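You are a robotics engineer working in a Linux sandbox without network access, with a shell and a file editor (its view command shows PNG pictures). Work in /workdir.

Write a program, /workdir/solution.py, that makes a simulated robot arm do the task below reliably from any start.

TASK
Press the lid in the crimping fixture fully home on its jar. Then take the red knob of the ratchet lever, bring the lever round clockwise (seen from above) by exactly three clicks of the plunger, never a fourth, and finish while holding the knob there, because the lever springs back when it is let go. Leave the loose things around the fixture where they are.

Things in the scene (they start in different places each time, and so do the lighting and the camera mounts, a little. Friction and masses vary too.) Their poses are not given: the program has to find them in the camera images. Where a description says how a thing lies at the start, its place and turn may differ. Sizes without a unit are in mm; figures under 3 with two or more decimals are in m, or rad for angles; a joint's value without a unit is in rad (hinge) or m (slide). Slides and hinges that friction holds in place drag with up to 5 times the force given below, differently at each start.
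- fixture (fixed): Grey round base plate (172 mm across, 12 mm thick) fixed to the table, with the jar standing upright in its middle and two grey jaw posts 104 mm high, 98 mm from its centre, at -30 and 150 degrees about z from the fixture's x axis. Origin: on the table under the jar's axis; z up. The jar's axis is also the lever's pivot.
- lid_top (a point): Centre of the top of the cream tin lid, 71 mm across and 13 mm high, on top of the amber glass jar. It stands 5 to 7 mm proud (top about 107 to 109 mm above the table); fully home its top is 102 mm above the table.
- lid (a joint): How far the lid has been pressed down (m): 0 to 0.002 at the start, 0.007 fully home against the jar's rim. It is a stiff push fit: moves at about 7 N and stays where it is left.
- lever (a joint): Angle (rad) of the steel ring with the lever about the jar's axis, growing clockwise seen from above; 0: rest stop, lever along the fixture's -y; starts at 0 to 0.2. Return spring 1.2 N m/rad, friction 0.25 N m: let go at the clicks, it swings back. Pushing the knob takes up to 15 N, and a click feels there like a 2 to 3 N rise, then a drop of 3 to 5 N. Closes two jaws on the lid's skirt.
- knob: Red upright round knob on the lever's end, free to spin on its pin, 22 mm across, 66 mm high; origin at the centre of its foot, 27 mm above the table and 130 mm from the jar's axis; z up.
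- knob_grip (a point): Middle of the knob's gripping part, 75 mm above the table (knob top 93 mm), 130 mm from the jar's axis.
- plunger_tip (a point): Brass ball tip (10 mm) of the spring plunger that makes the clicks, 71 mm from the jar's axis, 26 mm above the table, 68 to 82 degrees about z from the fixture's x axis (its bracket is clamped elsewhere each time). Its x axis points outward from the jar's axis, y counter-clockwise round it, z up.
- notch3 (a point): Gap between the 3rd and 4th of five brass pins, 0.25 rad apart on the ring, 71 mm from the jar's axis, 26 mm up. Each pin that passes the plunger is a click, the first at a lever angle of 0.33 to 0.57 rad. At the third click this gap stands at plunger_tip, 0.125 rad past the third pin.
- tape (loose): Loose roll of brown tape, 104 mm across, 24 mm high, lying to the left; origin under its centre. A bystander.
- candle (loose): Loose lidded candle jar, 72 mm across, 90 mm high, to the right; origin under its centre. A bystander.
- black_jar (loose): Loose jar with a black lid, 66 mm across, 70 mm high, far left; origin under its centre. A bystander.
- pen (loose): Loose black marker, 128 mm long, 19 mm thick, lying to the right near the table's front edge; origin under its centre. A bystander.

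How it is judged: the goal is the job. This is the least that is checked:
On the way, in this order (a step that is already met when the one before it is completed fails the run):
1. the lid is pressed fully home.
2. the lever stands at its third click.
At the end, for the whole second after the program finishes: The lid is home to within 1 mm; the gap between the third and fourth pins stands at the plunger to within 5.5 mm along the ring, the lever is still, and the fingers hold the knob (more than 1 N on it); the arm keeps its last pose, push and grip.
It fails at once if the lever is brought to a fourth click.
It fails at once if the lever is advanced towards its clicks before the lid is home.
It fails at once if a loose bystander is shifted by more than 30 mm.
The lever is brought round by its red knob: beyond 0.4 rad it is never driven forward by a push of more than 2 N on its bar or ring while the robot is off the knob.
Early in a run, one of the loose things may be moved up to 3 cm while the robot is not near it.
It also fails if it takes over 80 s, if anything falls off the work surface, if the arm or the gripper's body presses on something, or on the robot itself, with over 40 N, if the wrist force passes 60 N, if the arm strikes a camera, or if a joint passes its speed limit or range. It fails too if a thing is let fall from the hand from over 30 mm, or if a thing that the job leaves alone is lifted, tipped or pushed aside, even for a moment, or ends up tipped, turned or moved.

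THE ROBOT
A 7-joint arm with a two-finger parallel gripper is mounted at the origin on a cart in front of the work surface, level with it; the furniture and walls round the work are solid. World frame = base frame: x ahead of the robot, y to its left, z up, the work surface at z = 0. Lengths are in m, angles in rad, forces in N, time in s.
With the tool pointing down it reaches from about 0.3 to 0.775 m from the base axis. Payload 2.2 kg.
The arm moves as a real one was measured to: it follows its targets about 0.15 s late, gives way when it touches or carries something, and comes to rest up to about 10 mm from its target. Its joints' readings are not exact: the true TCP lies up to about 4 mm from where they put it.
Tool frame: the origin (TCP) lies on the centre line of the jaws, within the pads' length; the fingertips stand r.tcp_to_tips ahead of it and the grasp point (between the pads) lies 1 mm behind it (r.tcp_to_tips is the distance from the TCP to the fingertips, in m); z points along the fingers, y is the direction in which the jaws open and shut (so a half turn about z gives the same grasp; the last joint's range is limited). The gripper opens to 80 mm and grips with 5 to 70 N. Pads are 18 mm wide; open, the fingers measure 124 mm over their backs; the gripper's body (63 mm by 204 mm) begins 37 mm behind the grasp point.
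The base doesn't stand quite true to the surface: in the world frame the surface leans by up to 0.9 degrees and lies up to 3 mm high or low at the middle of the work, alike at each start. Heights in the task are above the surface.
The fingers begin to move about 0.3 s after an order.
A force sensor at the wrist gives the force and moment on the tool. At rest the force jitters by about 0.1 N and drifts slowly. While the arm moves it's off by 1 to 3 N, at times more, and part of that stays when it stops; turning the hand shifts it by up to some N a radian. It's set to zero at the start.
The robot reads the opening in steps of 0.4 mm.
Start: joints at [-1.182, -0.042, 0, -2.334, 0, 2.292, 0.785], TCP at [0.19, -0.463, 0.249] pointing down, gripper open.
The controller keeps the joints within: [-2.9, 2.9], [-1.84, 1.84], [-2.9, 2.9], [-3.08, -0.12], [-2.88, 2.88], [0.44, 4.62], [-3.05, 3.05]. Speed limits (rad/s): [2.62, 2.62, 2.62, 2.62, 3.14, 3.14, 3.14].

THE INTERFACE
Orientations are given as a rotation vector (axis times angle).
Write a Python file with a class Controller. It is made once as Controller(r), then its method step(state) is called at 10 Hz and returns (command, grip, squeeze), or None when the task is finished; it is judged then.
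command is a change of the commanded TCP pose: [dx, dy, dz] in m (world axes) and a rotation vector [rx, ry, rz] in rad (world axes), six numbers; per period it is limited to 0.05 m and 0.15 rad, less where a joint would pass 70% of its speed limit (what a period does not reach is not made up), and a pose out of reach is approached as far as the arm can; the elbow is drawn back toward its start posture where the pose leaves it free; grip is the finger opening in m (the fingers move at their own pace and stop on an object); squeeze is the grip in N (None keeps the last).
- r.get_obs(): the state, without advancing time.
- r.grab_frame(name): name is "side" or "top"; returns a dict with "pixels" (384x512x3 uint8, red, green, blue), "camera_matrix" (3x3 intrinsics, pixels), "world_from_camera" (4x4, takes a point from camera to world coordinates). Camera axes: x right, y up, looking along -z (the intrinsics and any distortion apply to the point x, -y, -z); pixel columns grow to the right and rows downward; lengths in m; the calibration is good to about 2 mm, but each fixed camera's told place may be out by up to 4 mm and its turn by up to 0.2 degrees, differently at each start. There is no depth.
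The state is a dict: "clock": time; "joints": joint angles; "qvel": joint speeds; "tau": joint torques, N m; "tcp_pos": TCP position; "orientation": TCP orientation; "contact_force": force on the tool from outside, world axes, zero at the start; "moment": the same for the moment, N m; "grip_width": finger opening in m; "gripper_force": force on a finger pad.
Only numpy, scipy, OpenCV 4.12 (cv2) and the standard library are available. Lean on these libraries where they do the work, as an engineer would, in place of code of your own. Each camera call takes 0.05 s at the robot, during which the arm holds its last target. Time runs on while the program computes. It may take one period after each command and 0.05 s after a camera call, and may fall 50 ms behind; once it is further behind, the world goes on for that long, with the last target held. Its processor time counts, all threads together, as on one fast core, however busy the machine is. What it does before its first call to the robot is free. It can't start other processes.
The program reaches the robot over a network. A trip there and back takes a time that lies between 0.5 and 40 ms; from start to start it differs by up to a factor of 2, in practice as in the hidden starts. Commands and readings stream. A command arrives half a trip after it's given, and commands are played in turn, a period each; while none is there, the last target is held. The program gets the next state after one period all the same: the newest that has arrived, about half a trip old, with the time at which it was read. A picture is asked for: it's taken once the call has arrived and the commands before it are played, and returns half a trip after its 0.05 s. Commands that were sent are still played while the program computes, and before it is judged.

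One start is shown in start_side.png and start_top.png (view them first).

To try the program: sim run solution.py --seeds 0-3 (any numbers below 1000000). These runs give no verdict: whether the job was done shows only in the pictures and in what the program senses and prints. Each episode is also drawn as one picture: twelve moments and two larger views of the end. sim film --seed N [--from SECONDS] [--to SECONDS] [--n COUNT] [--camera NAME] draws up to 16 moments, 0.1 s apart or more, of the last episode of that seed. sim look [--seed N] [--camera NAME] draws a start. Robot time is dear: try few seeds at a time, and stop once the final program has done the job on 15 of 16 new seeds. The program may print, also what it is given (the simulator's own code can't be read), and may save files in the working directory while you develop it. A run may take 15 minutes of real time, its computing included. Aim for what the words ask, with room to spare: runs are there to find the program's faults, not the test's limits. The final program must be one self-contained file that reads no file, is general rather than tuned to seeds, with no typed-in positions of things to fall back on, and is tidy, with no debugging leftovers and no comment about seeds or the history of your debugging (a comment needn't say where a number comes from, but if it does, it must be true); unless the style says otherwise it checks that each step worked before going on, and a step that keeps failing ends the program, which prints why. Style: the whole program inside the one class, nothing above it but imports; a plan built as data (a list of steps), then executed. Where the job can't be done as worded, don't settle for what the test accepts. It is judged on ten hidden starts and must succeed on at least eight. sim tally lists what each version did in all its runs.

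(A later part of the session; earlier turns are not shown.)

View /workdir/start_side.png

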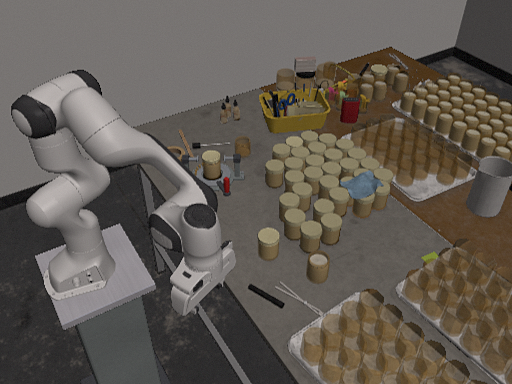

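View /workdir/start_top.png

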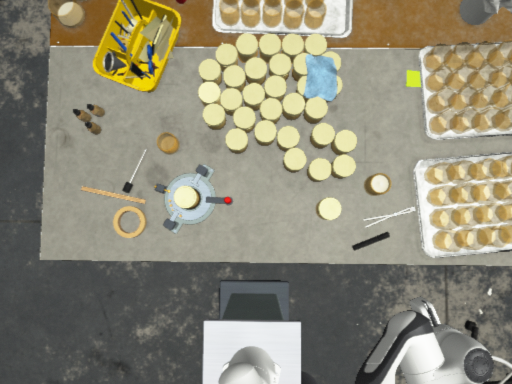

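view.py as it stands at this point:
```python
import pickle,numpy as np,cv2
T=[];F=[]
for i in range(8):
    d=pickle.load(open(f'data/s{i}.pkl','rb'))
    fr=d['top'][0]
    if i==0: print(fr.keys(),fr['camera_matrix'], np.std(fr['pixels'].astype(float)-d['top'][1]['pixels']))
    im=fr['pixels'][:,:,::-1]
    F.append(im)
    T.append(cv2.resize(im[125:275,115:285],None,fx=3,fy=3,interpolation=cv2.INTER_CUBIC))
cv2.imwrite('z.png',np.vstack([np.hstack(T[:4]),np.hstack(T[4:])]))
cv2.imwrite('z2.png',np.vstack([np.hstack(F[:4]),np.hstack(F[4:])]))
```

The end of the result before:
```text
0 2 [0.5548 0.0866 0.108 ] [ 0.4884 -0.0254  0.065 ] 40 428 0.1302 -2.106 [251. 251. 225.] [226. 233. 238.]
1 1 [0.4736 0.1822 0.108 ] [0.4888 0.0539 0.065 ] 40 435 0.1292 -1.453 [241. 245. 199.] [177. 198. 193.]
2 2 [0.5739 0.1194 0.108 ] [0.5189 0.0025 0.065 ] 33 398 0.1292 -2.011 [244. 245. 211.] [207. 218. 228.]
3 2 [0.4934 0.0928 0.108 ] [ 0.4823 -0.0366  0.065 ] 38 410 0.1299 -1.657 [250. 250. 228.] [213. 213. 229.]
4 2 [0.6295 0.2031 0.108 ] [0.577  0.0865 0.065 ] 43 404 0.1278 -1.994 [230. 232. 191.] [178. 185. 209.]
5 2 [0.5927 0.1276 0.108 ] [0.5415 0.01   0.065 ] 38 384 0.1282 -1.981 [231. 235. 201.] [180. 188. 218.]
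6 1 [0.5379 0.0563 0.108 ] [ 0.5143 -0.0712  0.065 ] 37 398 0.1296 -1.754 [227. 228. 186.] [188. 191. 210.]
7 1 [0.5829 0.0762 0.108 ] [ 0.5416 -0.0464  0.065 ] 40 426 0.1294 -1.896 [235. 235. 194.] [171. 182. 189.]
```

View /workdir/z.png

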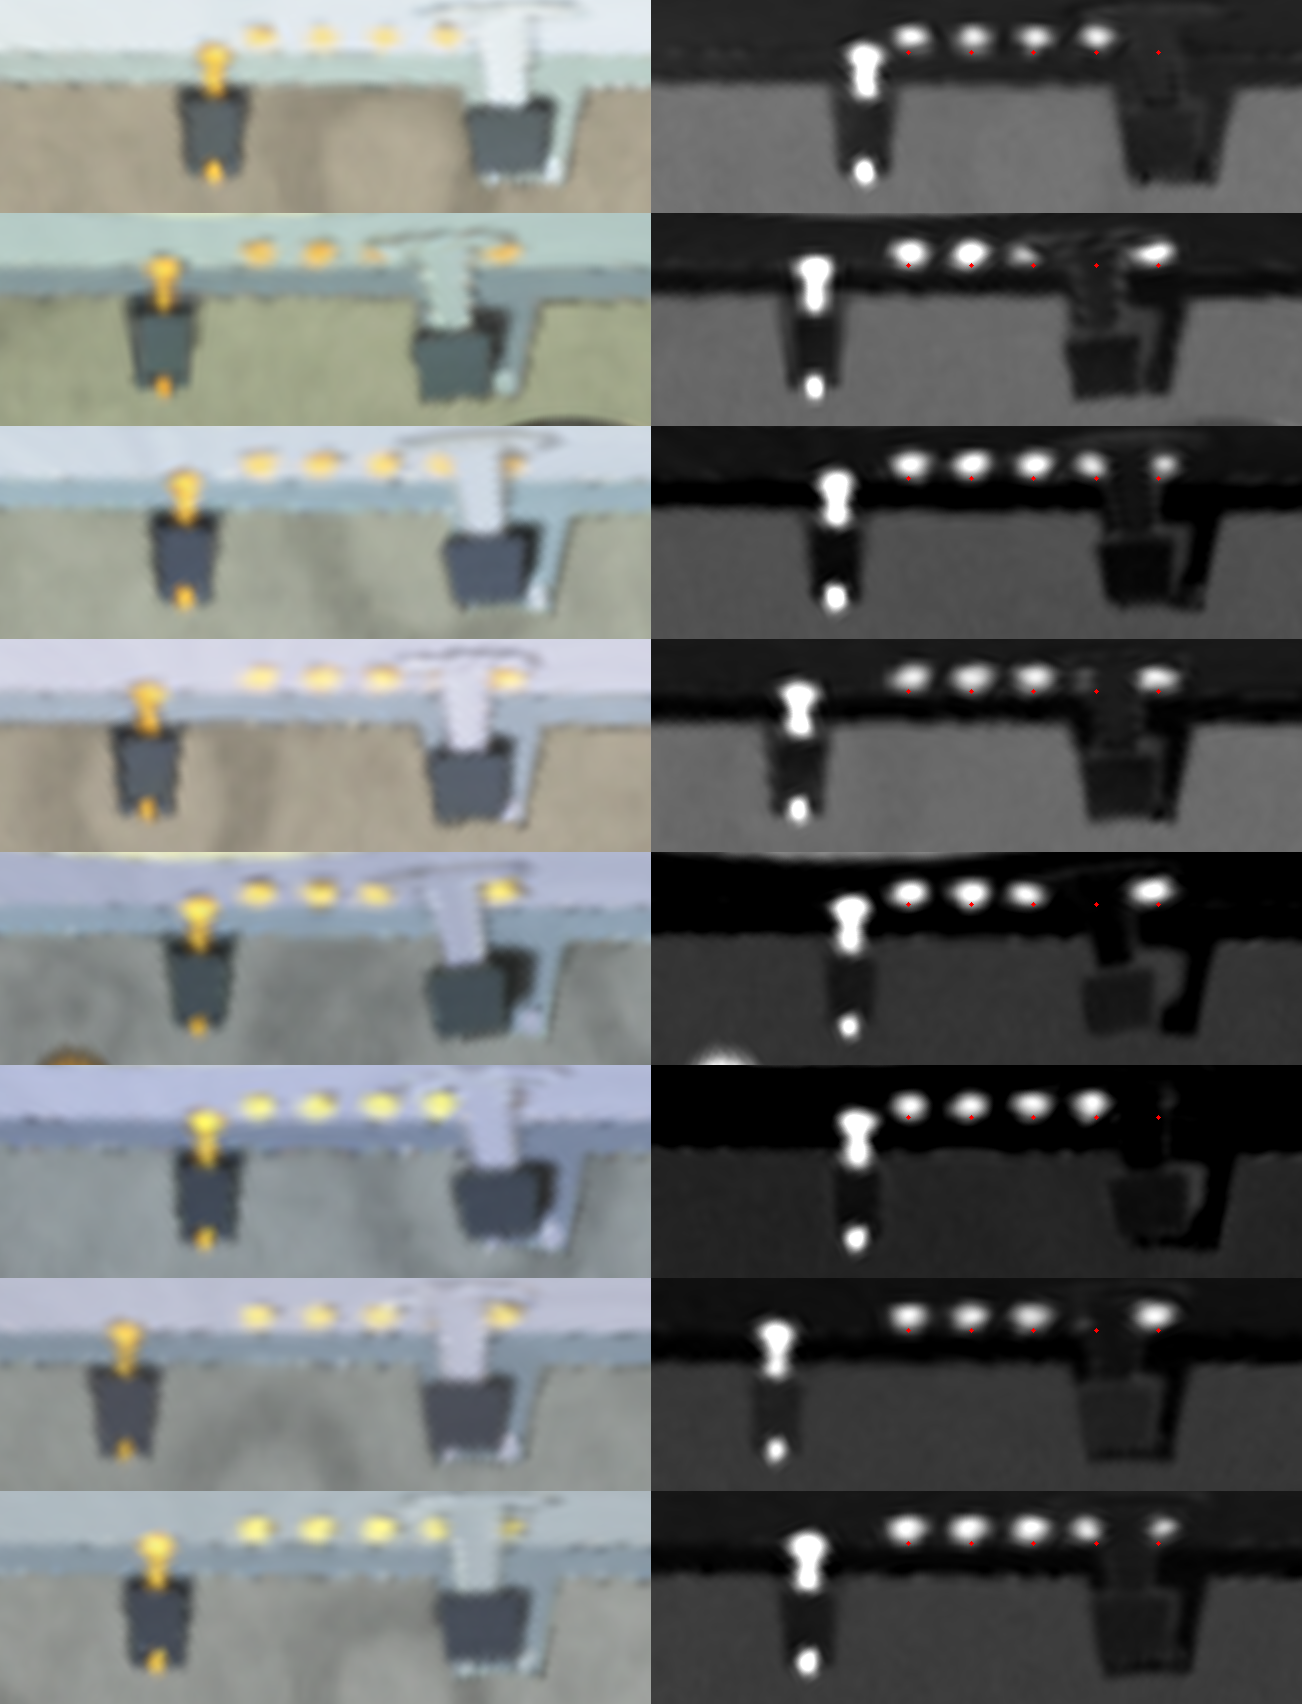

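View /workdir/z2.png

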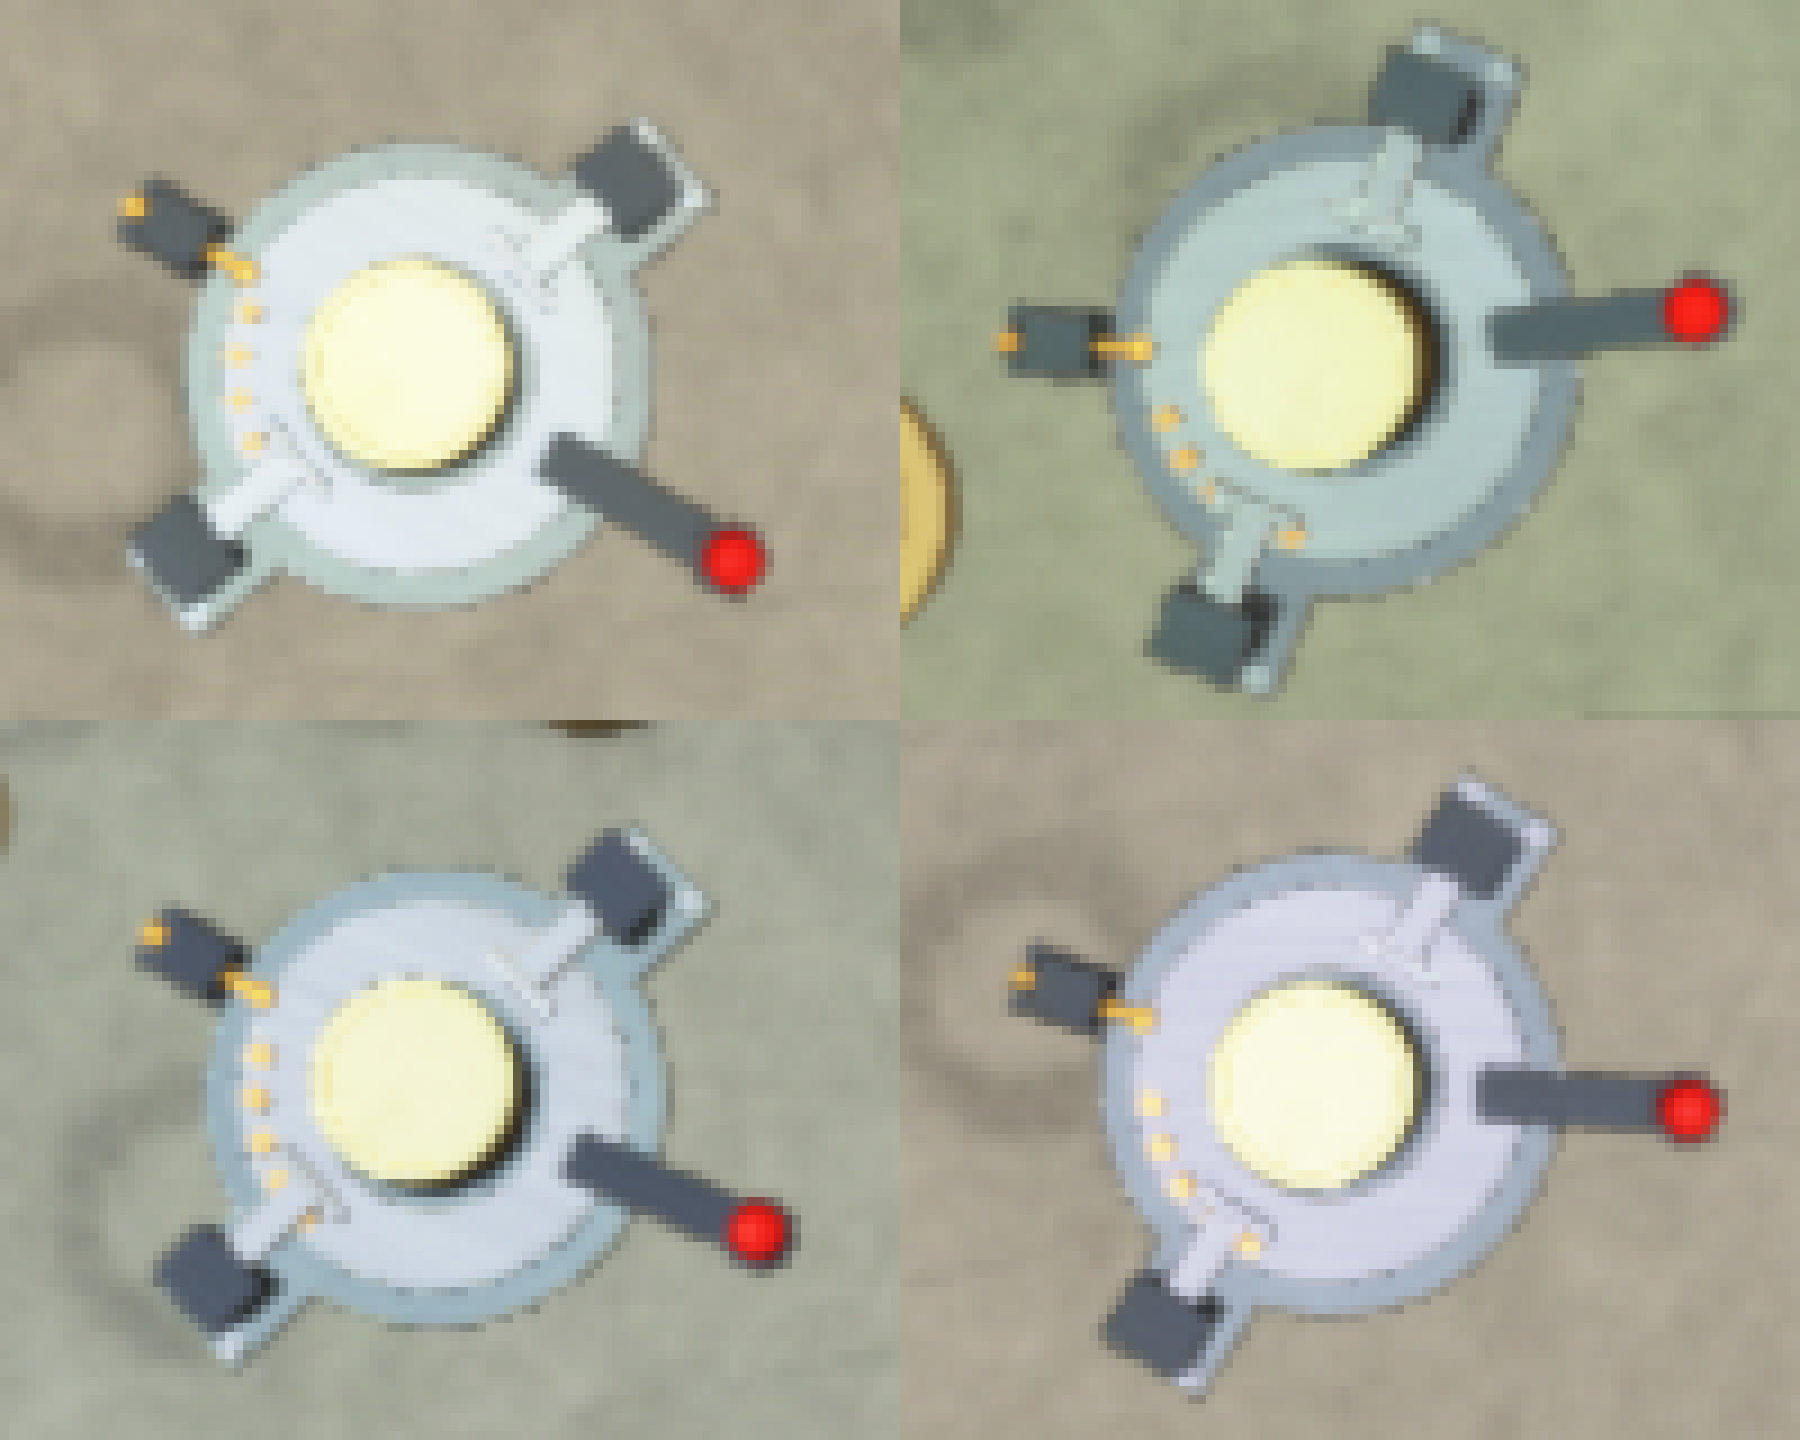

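```bash
cd /workdir; cat > solution.py <<'E'
import cv2
import numpy as np
from scipy.ndimage import gaussian_filter1d
from scipy.optimize import least_squares
from scipy.signal import find_peaks
from scipy.spatial.transform import Rotation


class Controller:
    """Presses the lid home, then turns the ratchet lever to its third click.

    Angles are bearings about the jar's axis, counter-clockwise from world x.
    """

    class Failed(Exception):
        """A step did not have the result it should."""

    DT = 0.1

    # The fixture (m, rad).
    LID_RADIUS = 0.0355
    LID_PROUD_Z = 0.108
    LID_HOME_Z = 0.102
    LEVER_RADIUS = 0.130
    KNOB_WIDTH = 0.022
    KNOB_SEEN_Z = 0.065
    PIN_Z = 0.028
    PIN_PITCH = 0.25
    LEVER_TO_PIN1 = 3.33
    PIN1_TO_NOTCH = 2.5 * PIN_PITCH

    # The hand (m, N).
    TRAVEL_Z = 0.20
    GRIP_Z = 0.078
    OPENING = 0.064
    SQUEEZE = 50.0
    PRESS_LIMIT = 38.0

    def __init__(self, r):
        self.r = r
        self.state = r.get_obs()
        self.grip, self.squeeze = 0.08, self.SQUEEZE
        self.goal = np.array(self.state["tcp_pos"])
        self.goal_yaw = self.yaw()
        self.tare = np.zeros(3)
        self.plan = [
            ("find the fixture", self.find_fixture, 3),
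            ("go above the lid", self.go_above_lid, 2),
            ("press the lid home", self.press_lid, 2),
            ("feel for the knob", self.feel_knob, 3),
            ("take the knob", self.take_knob, 3),
            ("turn three clicks", self.turn_lever, 1),
            ("hold at the third click", self.hold_at_notch, 3),
        ]
        self.commands = self.execute()

    def step(self, state):
        self.state = state
        return next(self.commands, None)

    def execute(self):
        for name, action, tries in self.plan:
            for _ in range(tries):
                try:
                    yield from action()
                    break
                except self.Failed as why:
                    print(f"{name}: {why}")
            else:
                print(f"Stopped: could not {name}.")
                return
        print("Done.")

    def require(self, condition, why):
        if not condition:
            raise self.Failed(why)

    # ---- Steps

    def find_fixture(self):
        yield from self.wait(0.1)
        self.survey(self.look())
        self.axis = self.seen_axis.copy()
        self.table_z = 0.0

    def go_above_lid(self):
        self.grip = 0.0
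        yaw = self.hand_yaw(self.lever + np.pi / 2)
        yield from self.move([*self.axis, self.TRAVEL_Z], yaw, speed=0.25)
        yield from self.reach([*self.axis, self.LID_PROUD_Z + self.r.tcp_to_tips + 0.015], yaw)

    def press_lid(self):
        yield from self.zero_force()
        for _ in range(120):
            if self.force()[2] > self.PRESS_LIMIT:
                break
            yield self.command([0, 0, -0.001 if self.force()[2] < 30 else -0.0005])
        yield from self.wait(0.6)
        self.table_z = self.pos()[2] - self.r.tcp_to_tips - self.LID_HOME_Z
        for _ in range(40):
            if self.force()[2] < 3:
                break
            yield self.command([0, 0, 0.003])
        self.goal = self.pos()
        yield from self.move([*self.axis, self.table_z + 0.14], self.goal_yaw)

    def feel_knob(self):
        self.grip = self.OPENING
        yaw = self.hand_yaw(self.lever + np.pi / 2)
        yield from self.reach([*self.knob(), self.table_z + 0.13], yaw, tolerance=0.003)
        yield from self.reach([*self.knob(), self.table_z + self.GRIP_Z], yaw)
        yield from self.pinch()
        out = self.unit(self.lever)
        self.axis += out * (out @ (self.pos()[:2] - self.knob()))
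        print('radial', self.axis - self.seen_axis)
        self.grip = self.OPENING
        yield from self.wait(0.8)

    def take_knob(self):
        yaw = self.hand_yaw(self.lever + np.pi)
        yield from self.reach([*self.knob(), self.table_z + self.GRIP_Z], yaw)
        yield from self.pinch()
        self.lever = self.see_lever(self.look(), self.lever)
        self.axis = self.pos()[:2] - self.LEVER_RADIUS * self.unit(self.lever)
        print('axis', self.axis - self.seen_axis, self.lever)

    def turn_lever(self):
        yield from self.swing(self.notch_lever)

    def hold_at_notch(self):
        yield from self.wait(0.6)
        seen = self.see_lever(self.look(), self.bearing())
        print('seen', seen, 'felt', self.bearing(), 'goal', self.notch_lever)
        yield from self.wait(1.0)
        seen = self.see_lever(self.look(), self.bearing())
        print('seen', seen, 'felt', self.bearing(), 'goal', self.notch_lever)

    # ---- Motion

    def pos(self):
        return np.array(self.state["tcp_pos"])

    def rotation(self):
        return Rotation.from_rotvec(self.state["orientation"])

    def yaw(self):
        x = self.rotation().apply([1, 0, 0])
        return np.arctan2(x[1], x[0])

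    def force(self):
        return self.state["contact_force"] - self.tare

    def knob(self):
        return self.axis + self.LEVER_RADIUS * self.unit(self.lever)

    def bearing(self):
        x, y = self.pos()[:2] - self.axis
        return self.lever + self.wrap(np.arctan2(y, x) - self.lever)

    def hand_yaw(self, yaw):
        return self.wrap(yaw)

    @staticmethod
    def unit(angle):
        return np.stack([np.cos(angle), np.sin(angle)], -1)

    @staticmethod
    def wrap(angle):
        return (angle + np.pi) % (2 * np.pi) - np.pi

    def command(self, shift=(0, 0, 0), turn=(0, 0, 0)):
        return np.r_[shift, turn].astype(float), self.grip, self.squeeze

    def wait(self, seconds):
        for _ in range(round(seconds / self.DT)):
            yield self.command()

    def zero_force(self):
        readings = []
        for _ in range(3):
            yield self.command()
            readings.append(self.state["contact_force"])
        self.tare = np.mean(readings, 0)

    def move(self, goal, yaw, speed=0.1):
        shift, turn = goal - self.goal, yaw - self.goal_yaw
        self.goal, self.goal_yaw = np.array(goal), yaw
        seconds = max(np.linalg.norm(shift) / speed, abs(turn) / 0.8, 0.5)
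        phase = np.linspace(0, np.pi, int(seconds / self.DT) + 2)
        for share in np.diff(-np.cos(phase) / 2):
            yield self.command(shift * share, [0, 0, turn * share])

    def reach(self, goal, yaw, tolerance=0.001):
        yield from self.move(goal, yaw)
        yield from self.wait(0.2)
        upright = Rotation.from_euler("xz", [np.pi, yaw])
        for _ in range(25):
            miss = self.goal - self.pos()
            tilt = (upright * self.rotation().inv()).as_rotvec()
            if np.linalg.norm(miss) < tolerance and np.linalg.norm(tilt) < 0.02:
                return
            yield self.command(0.25 * miss, 0.2 * tilt)
        self.require(np.linalg.norm(miss) < 0.004, "the arm stopped short")

    def pinch(self):
        yield from self.zero_force()
        self.grip = 0.0
        for _ in range(18):
            jaws = self.rotation().apply([0, 1, 0])
            push = jaws @ self.force()
            give = jaws * np.clip(0.0002 * (push - np.clip(push, -1, 1)), -0.002, 0.002)
            self.goal += give
            yield self.command(give)

    def swing(self, target):
        for _ in range(200):
            angle = self.bearing()
            left = angle - target
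            if abs(left) < 0.008:
                return
            turn = -np.clip(0.15 * left, -0.014, 0.014)
            out, along = self.unit(angle), self.unit(angle + np.pi / 2)
            give = np.clip(0.0001 * (out @ self.force()[:2]), -0.001, 0.001)
            shift = along * turn * self.LEVER_RADIUS + out * give
            yield self.command([*shift, 0.1 * (self.goal[2] - self.pos()[2])],
                               [0, 0, 0.25 * self.wrap(angle + np.pi - self.yaw())])

    # ---- Vision

    def look(self):
        frames = [self.r.grab_frame("top") for _ in range(2)]
        self.intrinsics = np.array(frames[0]["camera_matrix"])
        self.camera = np.array(frames[0]["world_from_camera"])
        return np.mean([f["pixels"] for f in frames], 0, dtype=np.float32)

    def to_plane(self, pixel, z):
        ray = self.camera[:3, :3] @ (np.linalg.solve(self.intrinsics, [*pixel, 1]) * [1, -1, -1])
        return (self.camera[:3, 3] + ray * (z - self.camera[2, 3]) / ray[2])[:2]

    def sample(self, image, xy, z):
        """The image at a 2-D array of world points at height z."""
        points = np.dstack([xy, np.full(xy.shape[:2], z)])
        seen = ((points - self.camera[:3, 3]) @ self.camera[:3, :3] * [1, -1, -1]) @ self.intrinsics.T
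        pixels = (seen[..., :2] / seen[..., 2:]).astype(np.float32)
        return cv2.remap(image, pixels, None, cv2.INTER_CUBIC)

    def polar(self, image, centre, z, radii, angles):
        """The image unwrapped about a centre: a row per radius, a column per angle."""
        return self.sample(image, centre + radii[:, None, None] * self.unit(angles), z)

    @staticmethod
    def yellowness(image):
        return (image[..., 0] + image[..., 1]) / 2 - image[..., 2]

    def survey(self, image):
        """Finds the jar's axis, the lever's bearing, and its bearing at the third click."""
        knob, axis = max(((knob, axis, score) for knob in self.red_spots(image)
                          for axis, score in [self.lid_beside(image, knob)]),
                         key=lambda found: found[2], default=(None, None, 0))[:2]
        self.require(knob is not None, "no red knob in view")
        self.seen_axis = self.fit_lid(image, self.fit_lid(image, axis))
        x, y = knob - self.seen_axis
        self.require(abs(np.hypot(x, y) - self.LEVER_RADIUS) < 0.006, "no lid at the lever's pivot")
        self.lever = self.see_lever(image, np.arctan2(y, x))
        self.plunger = self.see_plunger(image)
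        self.notch_lever = self.plunger - self.LEVER_TO_PIN1 - self.PIN1_TO_NOTCH
        print('survey', self.seen_axis, np.hypot(x, y), np.arctan2(y, x), self.lever, self.lever - self.notch_lever)

    def red_spots(self, image):
        red = image[..., 0] > 1.8 * image[..., 1:].max(-1) + 10
        _, _, stats, centres = cv2.connectedComponentsWithStats(red.astype(np.uint8))
        return [self.to_plane(centre, self.KNOB_SEEN_Z)
                for centre, area in zip(centres[1:], stats[1:, cv2.CC_STAT_AREA]) if 15 < area < 120]

    def lid_beside(self, image, knob):
        """The likeliest pivot for a knob: a cream disc in a grey ring, at the end of a dark bar."""
        ways = np.arange(0, 2 * np.pi, 0.02)
        axes = knob + self.LEVER_RADIUS * self.unit(ways)
        around = self.unit(np.linspace(0, 2 * np.pi, 24, endpoint=False))
        yellow, grey = self.yellowness(image), image.mean(-1)
        lid = self.sample(yellow, axes[:, None] + 0.028 * around, self.LID_PROUD_Z)
        ring = self.sample(yellow, axes[:, None] + 0.055 * around, self.PIN_Z)
        steel = np.median(self.sample(grey, axes[:, None] + 0.055 * around, self.PIN_Z), 1)
        bar = self.polar(grey, knob, self.PIN_Z, np.linspace(0.025, 0.075, 10), ways).mean(0)
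        score = np.clip(lid.mean(1) - np.median(ring, 1), 0, None) * np.clip(steel - bar, 0, None)
        return axes[score.argmax()], score.max()

    def fit_lid(self, image, guess):
        radii, angles = np.arange(0.022, 0.05, 0.0004), np.linspace(0, 2 * np.pi, 60, endpoint=False)
        rays = self.polar(image, guess, self.LID_PROUD_Z, radii, angles)
        cream = rays[..., 0] + self.yellowness(rays)
        edge = radii[gaussian_filter1d(cream, 3, axis=0, order=1).argmin(0)]
        rim = guess + edge[:, None] * self.unit(angles)
        fit = least_squares(lambda c: np.linalg.norm(rim - c[:2], axis=1) - c[2],
                            [*guess, self.LID_RADIUS], loss="soft_l1", f_scale=0.0005)
        self.require(abs(fit.x[2] - self.LID_RADIUS) < 0.004, "the lid's outline is not clear")
        return fit.x[:2]

    def brass(self, image, radii, angles):
        """Bearings and contrasts of the brass spots in a band round the jar."""
        band = self.polar(image, self.seen_axis, self.PIN_Z, radii, angles)
        profile = gaussian_filter1d((band[..., 0] - band[..., 2]).mean(0), 0.02 / (angles[1] - angles[0]))
        peaks, found = find_peaks(profile, prominence=15)
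        return angles[peaks], found["prominences"]

    def see_plunger(self, image):
        angles = self.lever + self.LEVER_TO_PIN1 + np.arange(-0.8, 0.1, 0.002)
        spots, contrast = self.brass(image, np.linspace(0.072, 0.084, 7), angles)
        self.require(len(spots), "the plunger is not in view")
        return spots[contrast.argmax()]

    def see_lever(self, image, guess):
        """The lever's bearing from the pins on its ring, given a guess within half a pitch."""
        pins = guess + self.LEVER_TO_PIN1 + self.PIN_PITCH * np.arange(5)
        spots, contrast = self.brass(image, np.linspace(0.061, 0.066, 4),
                                     np.arange(pins[0] - 0.2, pins[-1] + 0.2, 0.002))
        misses = spots[:, None] - pins
        misses = misses[np.abs(misses) < 0.1]
        print('  pins', misses.round(3), contrast.round())
        self.require(len(misses) >= 2, "the pins are not in view")
        return guess + np.median(misses)
E
cat > devtail.py <<'E'

import pickle as _p, time as _t
_Base=Controller
class Controller(_Base):
    def __init__(s,r):
        s._log=[];s._im=[];s._name='/workdir/data/log_%d.pkl'%_t.time_ns()
        print(s._name)
        super().__init__(r)
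    def look(s):
        im=super().look();s._im.append((s.state['clock'],im.round().astype(np.uint8),s.camera,s.intrinsics));return im
    def step(s,st):
        try: c=super().step(st)
        except Exception:
            s._dump();raise
        g=s.commands;names=[]
        while g is not None and hasattr(g,'gi_code'): names.append(g.gi_code.co_name);g=g.gi_yieldfrom
        s._log.append(dict(st,cmd=None if c is None else c[0],ph='/'.join(names[1:]),tare=s.tare.copy(),axis=np.array(getattr(s,'axis',[0,0]))))
        if c is None or st['clock']>79: s._dump()
        return c
    def _dump(s):
        _p.dump(dict(log=s._log,im=s._im,v={k:v for k,v in vars(s).items() if isinstance(v,(float,np.ndarray))}),open(s._name,'wb'))
E
cat > run.sh <<'E'
#!/bin/bash
cd /workdir; cat solution.py devtail.py > dev.py; sim run dev.py --seeds $1 | tee out.txt
awk '/^seed/{s=$2;sub(":","",s)} /data\/log_/{system("mv "$1" data/run"s".pkl")}' out.txt
E
chmod +x run.sh
cat > off.py <<'E'
import pickle,numpy as np,time
from solution import Controller
class R:
    tcp_to_tips=.008
    def __init__(s,d): s.d=d;s.i=0
    def get_obs(s): return s.d['obs']
    def grab_frame(s,n): s.i+=1;return s.d[n][s.i%3]
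for i in range(8):
    c=Controller(R(pickle.load(open(f'data/s{i}.pkl','rb'))));t=time.time();im=c.look();c.survey(im);print(time.time()-t,[c.lid_beside(im,k)[1] for k in c.red_spots(im)])
E
python3 off.py
```

```text
  pins [ 0.01   0.008  0.006 -0.002] [83. 74. 72. 77.]
survey [0.55471954 0.08627318] 0.1301395019366335 -2.106402702620164 -2.0994027026201634 0.8049999999999997
0.025335073471069336 [np.float32(1694.7026), np.float32(5944.628)]
  pins [ 0.008 -0.002 -0.05  -0.008] [ 91. 101.  28.  81.]
survey [0.47370271 0.18175073] 0.1289115827138182 -1.4543784228451841 -1.4593784228451836 0.9909999999999999
0.01872992515563965 [np.float32(5395.3867)]
  pins [ 0.008  0.004  0.006 -0.024  0.02 ] [ 90. 107.  93.  66.  63.]
survey [0.57376416 0.11935883] 0.12900095638636888 -2.012440532304093 -2.0064405323040924 0.9209999999999998
0.02505016326904297 [np.float32(2062.8948), np.float32(6519.079)]
  pins [ 0.018  0.008  0.008 -0.012] [79. 74. 84. 77.]
survey [0.49338999 0.0927964 ] 0.12970073125668766 -1.6585651512523603 -1.6505651512523596 1.0709999999999995
0.023260116577148438 [np.float32(1840.0145), np.float32(5852.9126)]
  pins [ 0.016  0.012 -0.026 -0.012] [110.  99.  66. 115.]
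survey [0.6297183  0.20334596] 0.1279402656591737 -1.9981610249597241 -1.9981610249597235 0.8549999999999998
0.018390417098999023 [np.float32(6784.8013)]
  pins [ 0.002 -0.004 -0.006 -0.018  0.038] [ 91.  89.  90. 108.  18.]
survey [0.59254915 0.12772805] 0.12857165204829324 -1.9808876273433758 -1.9848876273433753 0.8309999999999993
0.023472309112548828 [np.float32(1498.7958), np.float32(7585.853)]
  pins [-0.004 -0.006 -0.018 -0.022] [89. 75. 73. 96.]
survey [0.53778193 0.05610389] 0.12951013883631865 -1.7514673055380916 -1.7634673055380912 1.1429999999999998
0.018207788467407227 [np.float32(6698.8164)]
  pins [-0.008 -0.01  -0.012 -0.042  0.016] [ 92.  91. 100.  65.  62.]
survey [0.58287344 0.07612691] 0.12926952689463497 -1.89551305230545 -1.9055130523054495 1.0169999999999997
0.018558502197265625 [np.float32(5532.6367)]
```

```bash
cd /workdir; ./run.sh 0; cat > plot.py <<'E'
import pickle,sys,numpy as np
d=pickle.load(open(f'data/run{sys.argv[1]}.pkl','rb'));L=d['log']
c=np.array(L[0]['tcp_pos'])
for l in L:
    if any(k in l['ph'] for k in sys.argv[2:]):
        v=l['tcp_pos'][:2]-l['axis'];a=np.arctan2(v[1],v[0]);u=np.array([np.cos(a),np.sin(a)]);t=np.array([u[1],-u[0]]);f=l['contact_force']-l['tare']
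        print('%.2f %-28s'%(l['clock'],l['ph'][-28:]),(l['tcp_pos']*1e3).round(1),'lead',((c-l['tcp_pos'])*1e3).round(1),'a %.3f r %.1f Fr %.1f Ft %.1f Fz %.1f w %.1f g %.0f'%(a,np.linalg.norm(v)*1e3,f[:2]@u,f[:2]@t,f[2],l['grip_width']*1e3,l['gripper_force']))
    if l['cmd'] is not None: c=c+l['cmd'][:3]
E
python3 plot.py 0 go_above press
```

```text
seed 0: ran (36.51 s)
  peaks (forces smoothed over 0.04 s; joint_speed as a share of its limit): {'wrist_N': 40.8, 'joint_speed': 0.36}
  printed:
    /workdir/data/log_1799223271220917322.pkl
      pins [ 0.01   0.008  0.004 -0.002] [83. 75. 73. 77.]
    survey [0.55468308 0.08628088] 0.13012752699074717 -2.1061315280184836 -2.100131528018483 0.8049999999999993
    radial [-0.00107534 -0.00183811]
      pins [0.014 0.012 0.008 0.002] [88. 81. 81. 88.]
    axis [-0.00268587 -0.00253718] -2.0901315280184822
      pins [0.022 0.022 0.028 0.014 0.018] [88. 82. 91. 87. 78.]
    seen -2.8761644086711873 felt -2.8981644086711875 goal -2.905131528018482
      pins [0.022 0.022 0.028 0.014 0.018] [88. 83. 88. 91. 78.]
    seen -2.876214186481091 felt -2.8982141864810913 goal -2.905131528018482
    Done.
seed 0 drawn, picture: /workdir/pics/film_9_0.png
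1 run
0.10 go_above_lid/move            [ 189.1 -461.6  248.3] lead [0. 0. 0.] a -2.159 r 658.6 Fr 0.1 Ft -0.1 Fz 0.1 w 80.5 g 0
0.30 go_above_lid/move            [ 189.1 -461.6  248.3] lead [ 1.2  1.9 -0.2] a -2.159 r 658.6 Fr 0.0 Ft 0.1 Fz -0.1 w 80.5 g 0
0.40 go_above_lid/move            [ 189.2 -461.4  248.1] lead [ 4.8  7.2 -0.5] a -2.159 r 658.4 Fr 0.4 Ft 0.4 Fz 0.5 w 80.1 g 0
0.50 go_above_lid/move            [ 191.1 -459.2  246.8] lead [ 9.  14.2  0. ] a -2.159 r 655.5 Fr 0.8 Ft 0.5 Fz 0.5 w 80.1 g 0
0.60 go_above_lid/move            [ 196.8 -453.6  244. ] lead [11.7 21.1  1.7] a -2.156 r 647.7 Fr 1.5 Ft 0.8 Fz -0.0 w 73.7 g 0
0.70 go_above_lid/move            [ 205.7 -443.7  241.2] lead [13.5 27.2  3.2] a -2.153 r 634.5 Fr 1.6 Ft 0.9 Fz -0.0 w 64.3 g 0
0.80 go_above_lid/move            [ 216.7 -429.5  239.4] lead [15.2 32.   3.3] a -2.151 r 616.7 Fr 0.9 Ft 0.9 Fz -0.8 w 54.4 g 0
0.90 go_above_lid/move            [ 229.1 -411.5  238.3] lead [17.3 35.8  2.4] a -2.150 r 594.8 Fr 2.0 Ft 0.3 Fz -0.4 w 44.2 g 0
1.00 go_above_lid/move            [ 243.2 -389.8  237.2] lead [19.5 38.6  1.4] a -2.150 r 568.9 Fr 0.1 Ft 0.1 Fz -1.1 w 34.4 g 0
1.10 go_above_lid/move            [ 259.2 -365.5  235.7] lead [21.3 40.9  0.5] a -2.150 r 539.8 Fr 0.6 Ft 0.2 Fz -0.4 w 24.2 g 0
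1.20 go_above_lid/move            [ 276.7 -338.9  233.7] lead [22.8 42.7  0.1] a -2.150 r 508.0 Fr -1.5 Ft 0.1 Fz -0.6 w 14.4 g 0
1.30 go_above_lid/move            [ 295.2 -310.3  231.3] lead [24.2 44.1 -0.2] a -2.150 r 473.9 Fr 1.9 Ft 1.9 Fz -0.5 w 4.5 g 0
1.40 go_above_lid/move            [ 314.6 -280.1  228.9] lead [25.5 44.8 -0.6] a -2.151 r 438.0 Fr -1.4 Ft 1.6 Fz -0.9 w 0.4 g 0
1.50 go_above_lid/move            [ 334.5 -248.7  226.7] lead [26.8 45.1 -1.1] a -2.152 r 400.9 Fr -1.2 Ft 0.8 Fz -0.1 w 0.4 g 0
1.60 go_above_lid/move            [ 354.5 -216.6  224.6] lead [28.  44.9 -1.8] a -2.155 r 363.0 Fr -1.0 Ft 1.3 Fz 0.6 w 0.4 g 0
1.70 go_above_lid/move            [ 373.6 -184.1  223.6] lead [30.  44.1 -3.6] a -2.161 r 325.4 Fr -0.1 Ft 0.3 Fz -0.2 w 0.4 g 0
1.80 go_above_lid/move            [ 390.7 -151.7  223. ] lead [33.6 42.6 -5.8] a -2.174 r 289.0 Fr 0.1 Ft 2.6 Fz -0.6 w 0.4 g 0
1.90 go_above_lid/move            [ 407.9 -119.7  222.3] lead [36.4 40.6 -7.7] a -2.190 r 253.0 Fr 0.1 Ft 0.3 Fz 0.0 w 0.4 g 0
2.00 go_above_lid/move            [426.1 -88.6 221.3] lead [37.1 37.9 -9.3] a -2.205 r 217.0 Fr 0.5 Ft 0.6 Fz 0.7 w 0.4 g 0
2.10 go_above_lid/move            [444.4 -59.3 219.8] lead [ 36.6  35.2 -10. ] a -2.219 r 182.6 Fr 0.5 Ft 1.5 Fz 1.6 w 0.4 g 0
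2.20 go_above_lid/move            [462.  -32.7 217.6] lead [ 35.3  33.1 -10. ] a -2.232 r 150.8 Fr 2.1 Ft 1.9 Fz 0.4 w 0.4 g 0
2.30 go_above_lid/move            [478.8  -8.4 215. ] lead [33.1 30.6 -9.4] a -2.247 r 121.3 Fr -0.7 Ft 2.0 Fz 1.2 w 0.4 g 0
2.40 go_above_lid/move            [494.6  13.8 212.4] lead [30.  27.4 -8.4] a -2.263 r 94.1 Fr 0.6 Ft 0.9 Fz -1.0 w 0.4 g 0
2.50 go_above_lid/move            [509.1  33.7 209.8] lead [26.1 23.4 -7.2] a -2.285 r 69.6 Fr 1.2 Ft 1.4 Fz -0.4 w 0.4 g 0
2.60 go_above_lid/move            [521.8  51.5 207.3] lead [21.8 18.2 -5.9] a -2.328 r 47.8 Fr 1.7 Ft 0.7 Fz -0.2 w 0.4 g 0
2.70 go_above_lid/move            [532.5  66.2 205.2] lead [17.2 12.7 -4.5] a -2.405 r 29.9 Fr -0.1 Ft 2.0 Fz -1.0 w 0.4 g 0
2.80 go_above_lid/move            [541.   76.5 203.3] lead [12.4  7.9 -3.1] a -2.520 r 16.8 Fr -0.1 Ft 0.5 Fz -1.1 w 0.4 g 0
2.90 go_above_lid/reach/move      [546.9  82.9 201.6] lead [ 7.8  3.3 -1.6] a -2.737 r 8.5 Fr 0.7 Ft 0.0 Fz 0.2 w 0.4 g 0
3.00 go_above_lid/reach/move      [550.2  85.9 200.4] lead [ 4.5  0.4 -3.9] a -3.058 r 4.5 Fr 1.6 Ft -0.6 Fz 0.2 w 0.4 g 0
3.10 go_above_lid/reach/move      [551.3  86.1 198.7] lead [  3.4   0.2 -11.7] a -3.080 r 3.4 Fr 0.7 Ft 0.7 Fz 0.7 w 0.4 g 0
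3.20 go_above_lid/reach/move      [550.2  85.1 194. ] lead [  4.4   1.1 -20.8] a -2.890 r 4.6 Fr 1.8 Ft -0.3 Fz 0.9 w 0.4 g 0
3.30 go_above_lid/reach/move      [548.   84.2 184.3] lead [  6.7   2.1 -26.4] a -2.843 r 7.0 Fr 1.6 Ft -0.4 Fz 0.4 w 0.4 g 0
3.40 go_above_lid/reach/move      [547.   83.9 170.1] lead [  7.6   2.4 -26.1] a -2.841 r 8.0 Fr 2.3 Ft -0.3 Fz 1.1 w 0.4 g 0
3.50 go_above_lid/reach/move      [547.2  84.  153.8] lead [  7.5   2.3 -19.3] a -2.845 r 7.9 Fr 0.6 Ft 0.5 Fz -1.3 w 0.4 g 0
3.60 go_above_lid/reach/wait      [547.5  84.1 139.4] lead [ 7.2  2.2 -8.4] a -2.850 r 7.5 Fr 2.0 Ft 0.7 Fz -2.1 w 0.4 g 0
3.70 go_above_lid/reach/wait      [547.9  84.3 130.9] lead [6.8 2.  0.1] a -2.858 r 7.1 Fr 1.7 Ft -0.0 Fz -0.8 w 0.4 g 0
3.80 go_above_lid/reach           [548.5  84.3 129.1] lead [6.2 2.  1.9] a -2.827 r 6.5 Fr 1.7 Ft 0.0 Fz 0.3 w 0.4 g 0
3.90 go_above_lid/reach           [549.7  84.6 129.6] lead [6.5 2.2 1.9] a -2.809 r 5.3 Fr 1.5 Ft -0.1 Fz -0.5 w 0.4 g 0
4.00 go_above_lid/reach           [551.   84.8 130. ] lead [6.5 2.4 1.9] a -2.752 r 4.0 Fr 1.9 Ft 1.0 Fz -0.2 w 0.4 g 0
4.10 go_above_lid/reach           [552.4  85.  130.3] lead [6.  2.6 1.8] a -2.643 r 2.6 Fr 1.5 Ft 0.3 Fz 0.0 w 0.4 g 0
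4.20 go_above_lid/reach           [553.5  85.3 130.5] lead [5.5 2.6 1.7] a -2.472 r 1.5 Fr 1.2 Ft 0.5 Fz 0.3 w 0.4 g 0
4.30 press_lid/zero_force         [554.4  85.6 130.5] lead [4.9 2.6 1.8] a -1.998 r 0.8 Fr 0.8 Ft 1.2 Fz 0.2 w 0.4 g 0
4.40 press_lid/zero_force         [555.   85.6 130.4] lead [4.3 2.5 2. ] a -1.132 r 0.7 Fr -0.9 Ft 1.8 Fz 0.0 w 0.4 g 0
4.50 press_lid/zero_force         [555.3  85.5 130.2] lead [3.9 2.7 2.2] a -0.902 r 1.0 Fr -0.8 Ft 1.2 Fz -0.1 w 0.4 g 0
4.60 press_lid                    [555.5  85.1 130. ] lead [3.7 3.  2.4] a -0.920 r 1.4 Fr 0.1 Ft -0.2 Fz -0.1 w 0.4 g 0
4.70 press_lid                    [555.8  84.8 129.8] lead [3.5 3.3 1.6] a -0.929 r 1.8 Fr 0.0 Ft 0.2 Fz 0.1 w 0.4 g 0
4.80 press_lid                    [555.8  84.7 129.6] lead [3.5 3.4 0.8] a -0.947 r 1.9 Fr 0.2 Ft 0.0 Fz -0.2 w 0.4 g 0
4.90 press_lid                    [555.8  84.7 129.3] lead [3.5 3.4 0.1] a -0.957 r 1.9 Fr 0.2 Ft -0.1 Fz -0.1 w 0.4 g 0
5.00 press_lid                    [555.8  84.7 129.1] lead [ 3.5  3.4 -0.7] a -0.963 r 1.9 Fr 0.2 Ft 0.1 Fz 0.0 w 0.4 g 0
5.10 press_lid                    [555.8  84.7 128.8] lead [ 3.5  3.5 -1.4] a -0.971 r 1.9 Fr 0.0 Ft 0.2 Fz -0.3 w 0.4 g 0
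5.20 press_lid                    [555.8  84.6 128.6] lead [ 3.5  3.5 -2.2] a -0.988 r 2.0 Fr 0.2 Ft 0.4 Fz -0.4 w 0.4 g 0
5.30 press_lid                    [555.7  84.6 128.4] lead [ 3.5  3.5 -3. ] a -1.001 r 2.0 Fr 0.2 Ft -0.1 Fz -0.3 w 0.4 g 0
5.40 press_lid                    [555.7  84.6 128.2] lead [ 3.6  3.5 -3.8] a -1.024 r 2.0 Fr -0.2 Ft 0.1 Fz -0.4 w 0.4 g 0
5.50 press_lid                    [555.5  84.6 127.7] lead [ 3.7  3.5 -4.3] a -1.103 r 1.9 Fr 0.2 Ft 0.5 Fz -0.1 w 0.4 g 0
5.60 press_lid                    [555.4  84.6 126.7] lead [ 3.9  3.5 -4.3] a -1.186 r 1.8 Fr 0.3 Ft 0.3 Fz 0.1 w 0.4 g 0
5.70 press_lid                    [555.3  84.7 125.6] lead [ 4.   3.5 -4.2] a -1.218 r 1.7 Fr 0.1 Ft 0.2 Fz 0.2 w 0.4 g 0
5.80 press_lid                    [555.3  84.7 124.5] lead [ 4.   3.5 -4.1] a -1.200 r 1.7 Fr 0.2 Ft -0.2 Fz -0.0 w 0.4 g 0
5.90 press_lid                    [555.3  84.7 123.4] lead [ 3.9  3.4 -4.1] a -1.187 r 1.7 Fr 0.5 Ft 0.0 Fz 0.4 w 0.4 g 0
6.00 press_lid                    [555.3  84.8 122.5] lead [ 3.9  3.4 -4.1] a -1.170 r 1.6 Fr 0.2 Ft -0.7 Fz 0.4 w 0.4 g 0
6.10 press_lid                    [555.3  84.8 121.5] lead [ 3.9  3.3 -4.1] a -1.159 r 1.6 Fr -0.2 Ft -0.3 Fz 0.4 w 0.4 g 0
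6.20 press_lid                    [555.3  84.8 121.3] lead [ 3.9  3.3 -4.9] a -1.141 r 1.6 Fr -0.5 Ft 2.6 Fz 6.0 w 0.4 g 3
6.30 press_lid                    [555.3  84.8 121.2] lead [ 3.9  3.3 -5.8] a -1.154 r 1.6 Fr -0.6 Ft 3.6 Fz 8.8 w 0.4 g 4
6.40 press_lid                    [555.3  84.9 121.2] lead [ 3.9  3.3 -6.8] a -1.150 r 1.6 Fr -0.7 Ft 4.1 Fz 10.0 w 0.4 g 5
6.50 press_lid                    [555.3  84.9 121.1] lead [ 3.9  3.3 -7.8] a -1.150 r 1.5 Fr -1.0 Ft 4.1 Fz 11.1 w 0.4 g 6
6.60 press_lid                    [555.3  84.9 121.1] lead [ 3.9  3.3 -8.7] a -1.147 r 1.6 Fr -0.8 Ft 4.5 Fz 11.6 w 0.4 g 6
6.70 press_lid                    [555.3  84.9 121. ] lead [ 3.9  3.3 -9.7] a -1.149 r 1.6 Fr -0.9 Ft 4.4 Fz 11.5 w 0.4 g 6
6.80 press_lid                    [555.3  84.9 121. ] lead [  3.9   3.3 -10.6] a -1.153 r 1.6 Fr -1.0 Ft 4.4 Fz 11.7 w 0.4 g 6
6.90 press_lid                    [555.3  84.8 120.9] lead [  3.9   3.3 -11.5] a -1.156 r 1.6 Fr -0.8 Ft 4.7 Fz 11.9 w 0.4 g 6
7.00 press_lid                    [555.3  84.9 120.8] lead [  4.    3.3 -12.4] a -1.158 r 1.5 Fr -1.2 Ft 4.0 Fz 11.6 w 0.4 g 6
7.10 press_lid                    [555.3  84.9 120.6] lead [  4.    3.3 -13.2] a -1.177 r 1.5 Fr -1.0 Ft 3.7 Fz 11.7 w 0.4 g 6
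7.20 press_lid                    [555.3  84.9 120.3] lead [  4.    3.3 -14. ] a -1.193 r 1.5 Fr -0.8 Ft 3.6 Fz 11.6 w 0.4 g 6
7.30 press_lid                    [555.2  84.8 120.1] lead [  4.    3.3 -14.7] a -1.214 r 1.5 Fr -0.5 Ft 3.2 Fz 11.6 w 0.4 g 6
7.40 press_lid                    [555.2  84.8 119.8] lead [  4.1   3.3 -15.5] a -1.229 r 1.5 Fr -0.3 Ft 3.0 Fz 11.8 w 0.4 g 6
7.50 press_lid                    [555.2  84.9 119.5] lead [  4.1   3.3 -16.1] a -1.234 r 1.5 Fr -0.1 Ft 2.9 Fz 11.9 w 0.4 g 6
7.60 press_lid                    [555.2  84.9 118.9] lead [  4.1   3.3 -16.5] a -1.241 r 1.5 Fr -0.3 Ft 2.9 Fz 11.9 w 0.4 g 6
7.70 press_lid                    [555.2  84.9 118. ] lead [  4.1   3.3 -16.6] a -1.246 r 1.5 Fr -0.4 Ft 3.0 Fz 12.0 w 0.4 g 6
7.80 press_lid                    [555.2  84.9 117. ] lead [  4.1   3.3 -16.6] a -1.237 r 1.5 Fr -0.6 Ft 2.5 Fz 12.1 w 0.4 g 6
7.90 press_lid                    [555.2  84.9 116. ] lead [  4.1   3.3 -16.6] a -1.244 r 1.5 Fr -0.6 Ft 2.9 Fz 12.3 w 0.4 g 6
8.00 press_lid                    [555.2  84.9 115. ] lead [  4.1   3.2 -16.6] a -1.215 r 1.5 Fr -0.9 Ft 5.0 Fz 17.9 w 0.4 g 9
8.10 press_lid                    [555.2  84.9 115. ] lead [  4.1   3.2 -17.6] a -1.220 r 1.5 Fr -0.8 Ft 5.2 Fz 16.7 w 0.4 g 8
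8.20 press_lid                    [555.2  84.9 114.9] lead [  4.1   3.2 -18.6] a -1.224 r 1.5 Fr -0.6 Ft 5.5 Fz 17.7 w 0.4 g 9
8.30 press_lid                    [555.2  84.9 114.9] lead [  4.1   3.2 -19.5] a -1.235 r 1.5 Fr -0.7 Ft 5.5 Fz 18.5 w 0.4 g 9
8.40 press_lid                    [555.2  84.9 114.9] lead [  4.1   3.2 -20.5] a -1.242 r 1.5 Fr -0.4 Ft 5.8 Fz 19.1 w 0.4 g 10
8.50 press_lid                    [555.2  84.9 114.9] lead [  4.1   3.2 -21.5] a -1.242 r 1.5 Fr -0.7 Ft 5.6 Fz 19.7 w 0.4 g 10
8.60 press_lid                    [555.1  84.9 114.8] lead [  4.1   3.2 -22.5] a -1.245 r 1.4 Fr -0.7 Ft 6.3 Fz 21.0 w 0.4 g 10
8.70 press_lid                    [555.1  84.9 114.8] lead [  4.1   3.2 -23.4] a -1.254 r 1.4 Fr -0.6 Ft 6.5 Fz 22.1 w 0.4 g 11
8.80 press_lid                    [555.1  84.9 114.8] lead [  4.1   3.2 -24.4] a -1.255 r 1.4 Fr -0.6 Ft 7.0 Fz 23.3 w 0.4 g 12
8.90 press_lid                    [555.1  84.9 114.7] lead [  4.1   3.2 -25.4] a -1.258 r 1.4 Fr -0.8 Ft 7.7 Fz 24.4 w 0.4 g 12
9.00 press_lid                    [555.1  84.9 114.7] lead [  4.2   3.2 -26.3] a -1.269 r 1.4 Fr -0.7 Ft 8.0 Fz 25.6 w 0.4 g 13
9.10 press_lid                    [555.1  84.9 114.7] lead [  4.2   3.2 -27.3] a -1.282 r 1.4 Fr -0.9 Ft 8.3 Fz 26.9 w 0.4 g 13
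9.20 press_lid                    [555.1  84.9 114.6] lead [  4.2   3.2 -28.3] a -1.277 r 1.4 Fr -0.7 Ft 8.8 Fz 28.0 w 0.4 g 14
9.30 press_lid                    [555.1  84.9 114.6] lead [  4.2   3.2 -29.2] a -1.291 r 1.4 Fr -0.5 Ft 9.1 Fz 29.2 w 0.4 g 15
9.40 press_lid                    [555.1  84.9 114.6] lead [  4.2   3.2 -30.2] a -1.289 r 1.4 Fr -0.5 Ft 9.4 Fz 30.4 w 0.4 g 15
9.50 press_lid                    [555.1  84.9 114.5] lead [  4.2   3.2 -30.7] a -1.293 r 1.4 Fr -0.7 Ft 10.2 Fz 31.4 w 0.4 g 16
9.60 press_lid                    [555.1  84.9 114.5] lead [  4.2   3.2 -31.1] a -1.295 r 1.4 Fr -0.6 Ft 10.1 Fz 32.2 w 0.4 g 16
9.70 press_lid                    [555.1  84.9 114.5] lead [  4.2   3.2 -31.6] a -1.296 r 1.4 Fr -0.6 Ft 10.5 Fz 32.8 w 0.4 g 16
9.80 press_lid                    [555.1  84.9 114.5] lead [  4.2   3.2 -32.1] a -1.301 r 1.4 Fr -0.8 Ft 10.5 Fz 33.1 w 0.4 g 17
9.90 press_lid                    [555.1  84.9 114.5] lead [  4.2   3.2 -32.6] a -1.307 r 1.4 Fr -0.8 Ft 10.8 Fz 33.7 w 0.4 g 17
10.00 press_lid                    [555.   84.9 114.4] lead [  4.2   3.2 -33.1] a -1.309 r 1.4 Fr -0.5 Ft 10.9 Fz 34.4 w 0.4 g 17
10.10 press_lid                    [555.   84.9 114.4] lead [  4.2   3.2 -33.5] a -1.314 r 1.4 Fr -0.4 Ft 11.3 Fz 35.1 w 0.4 g 17
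10.20 press_lid                    [555.   84.9 114.4] lead [  4.2   3.2 -34. ] a -1.321 r 1.4 Fr -0.3 Ft 11.5 Fz 35.6 w 0.4 g 18
10.30 press_lid                    [555.   84.9 114.4] lead [  4.2   3.2 -34.5] a -1.316 r 1.4 Fr -0.4 Ft 11.6 Fz 36.3 w 0.4 g 18
10.40 press_lid                    [555.   84.9 114.4] lead [  4.2   3.2 -35. ] a -1.322 r 1.4 Fr -0.5 Ft 11.9 Fz 36.7 w 0.4 g 18
10.50 press_lid                    [555.   84.9 114.4] lead [  4.2   3.2 -35.5] a -1.324 r 1.4 Fr -0.5 Ft 11.9 Fz 37.4 w 0.4 g 19
10.60 press_lid/wait               [555.   84.9 114.3] lead [  4.3   3.2 -36. ] a -1.332 r 1.4 Fr -0.3 Ft 11.9 Fz 38.1 w 0.4 g 19
10.70 press_lid/wait               [555.   84.9 114.3] lead [  4.2   3.2 -35.9] a -1.330 r 1.4 Fr -0.4 Ft 12.2 Fz 38.3 w 0.4 g 19
10.80 press_lid/wait               [555.   84.9 114.3] lead [  4.3   3.2 -35.9] a -1.334 r 1.4 Fr -0.4 Ft 12.5 Fz 38.3 w 0.4 g 19
10.90 press_lid/wait               [555.   84.9 114.3] lead [  4.3   3.2 -35.9] a -1.334 r 1.4 Fr -0.4 Ft 12.4 Fz 38.8 w 0.4 g 19
11.00 press_lid/wait               [555.   84.9 114.3] lead [  4.2   3.2 -35.9] a -1.329 r 1.4 Fr -0.4 Ft 12.2 Fz 38.5 w 0.4 g 19
11.10 press_lid/wait               [555.   84.9 114.3] lead [  4.2   3.2 -35.9] a -1.327 r 1.4 Fr -0.1 Ft 12.6 Fz 38.9 w 0.4 g 19
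11.20 press_lid                    [555.   84.9 114.3] lead [  4.3   3.2 -35.9] a -1.335 r 1.4 Fr -0.3 Ft 12.5 Fz 39.0 w 0.4 g 19
11.30 press_lid                    [555.   84.9 114.3] lead [  4.2   3.2 -33. ] a -1.327 r 1.4 Fr -0.3 Ft 12.4 Fz 38.2 w 0.4 g 19
11.40 press_lid                    [555.   84.9 114.4] lead [  4.2   3.2 -30. ] a -1.308 r 1.4 Fr -0.5 Ft 11.8 Fz 35.7 w 0.4 g 18
11.50 press_lid                    [555.1  84.9 114.5] lead [  4.2   3.2 -27.1] a -1.282 r 1.4 Fr -1.0 Ft 10.9 Fz 32.5 w 0.4 g 16
11.60 press_lid                    [555.1  84.9 114.5] lead [  4.2   3.2 -24.2] a -1.268 r 1.4 Fr -0.9 Ft 10.2 Fz 29.8 w 0.4 g 15
11.70 press_lid                    [555.1  84.9 114.6] lead [  4.1   3.2 -21.2] a -1.248 r 1.4 Fr -0.9 Ft 9.3 Fz 26.8 w 0.4 g 13
11.80 press_lid                    [555.2  84.9 114.7] lead [  4.1   3.2 -18.3] a -1.236 r 1.4 Fr -1.0 Ft 8.3 Fz 24.5 w 0.4 g 12
11.90 press_lid                    [555.2  84.9 114.8] lead [  4.1   3.2 -15.4] a -1.214 r 1.4 Fr -0.9 Ft 7.7 Fz 21.5 w 0.4 g 11
12.00 press_lid                    [555.2  84.9 114.8] lead [  4.    3.2 -12.5] a -1.193 r 1.4 Fr -1.1 Ft 7.0 Fz 18.9 w 0.4 g 9
12.10 press_lid                    [555.2  84.9 114.9] lead [ 4.   3.2 -9.5] a -1.174 r 1.5 Fr -0.9 Ft 6.5 Fz 15.9 w 0.4 g 8
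12.20 press_lid                    [555.3  84.9 115. ] lead [ 4.   3.2 -6.6] a -1.159 r 1.5 Fr -1.0 Ft 5.6 Fz 13.5 w 0.4 g 7
12.30 press_lid                    [555.3  84.9 115.1] lead [ 3.9  3.2 -3.7] a -1.129 r 1.5 Fr -1.3 Ft 5.3 Fz 10.6 w 0.4 g 5
12.40 press_lid                    [555.4  84.9 115.2] lead [ 3.9  3.2 -0.8] a -1.108 r 1.5 Fr -1.3 Ft 4.8 Fz 8.3 w 0.4 g 4
12.50 press_lid                    [555.4  84.9 115.3] lead [3.9 3.2 2.1] a -1.077 r 1.5 Fr -1.1 Ft 4.1 Fz 5.8 w 0.4 g 3
12.60 press_lid/move               [555.5  84.9 115.4] lead [3.8 3.2 4.9] a -1.037 r 1.6 Fr -0.5 Ft 1.8 Fz 2.3 w 0.4 g 1
12.70 press_lid/move               [556.5  85.1 116.2] lead [2.7 3.1 6.1] a -0.567 r 2.2 Fr 0.3 Ft 0.5 Fz -0.1 w 0.4 g 0
12.80 press_lid/move               [558.2  85.5 117.6] lead [ 0.9  3.  10. ] a -0.222 r 3.6 Fr -0.2 Ft -0.2 Fz -0.0 w 0.4 g 0
12.90 press_lid/move               [559.8  85.9 120. ] lead [-0.9  2.9 14.8] a -0.078 r 5.1 Fr -0.0 Ft -0.0 Fz -0.7 w 0.4 g 0
13.00 press_lid/move               [561.7  86.4 125.1] lead [-3.   2.7 16.9] a 0.021 r 7.0 Fr 0.4 Ft 1.0 Fz -0.4 w 0.4 g 0
13.10 press_lid/move               [562.7  86.9 132.5] lead [-4.2  2.5 14.8] a 0.073 r 8.0 Fr 0.6 Ft -0.6 Fz -0.6 w 0.4 g 0
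```

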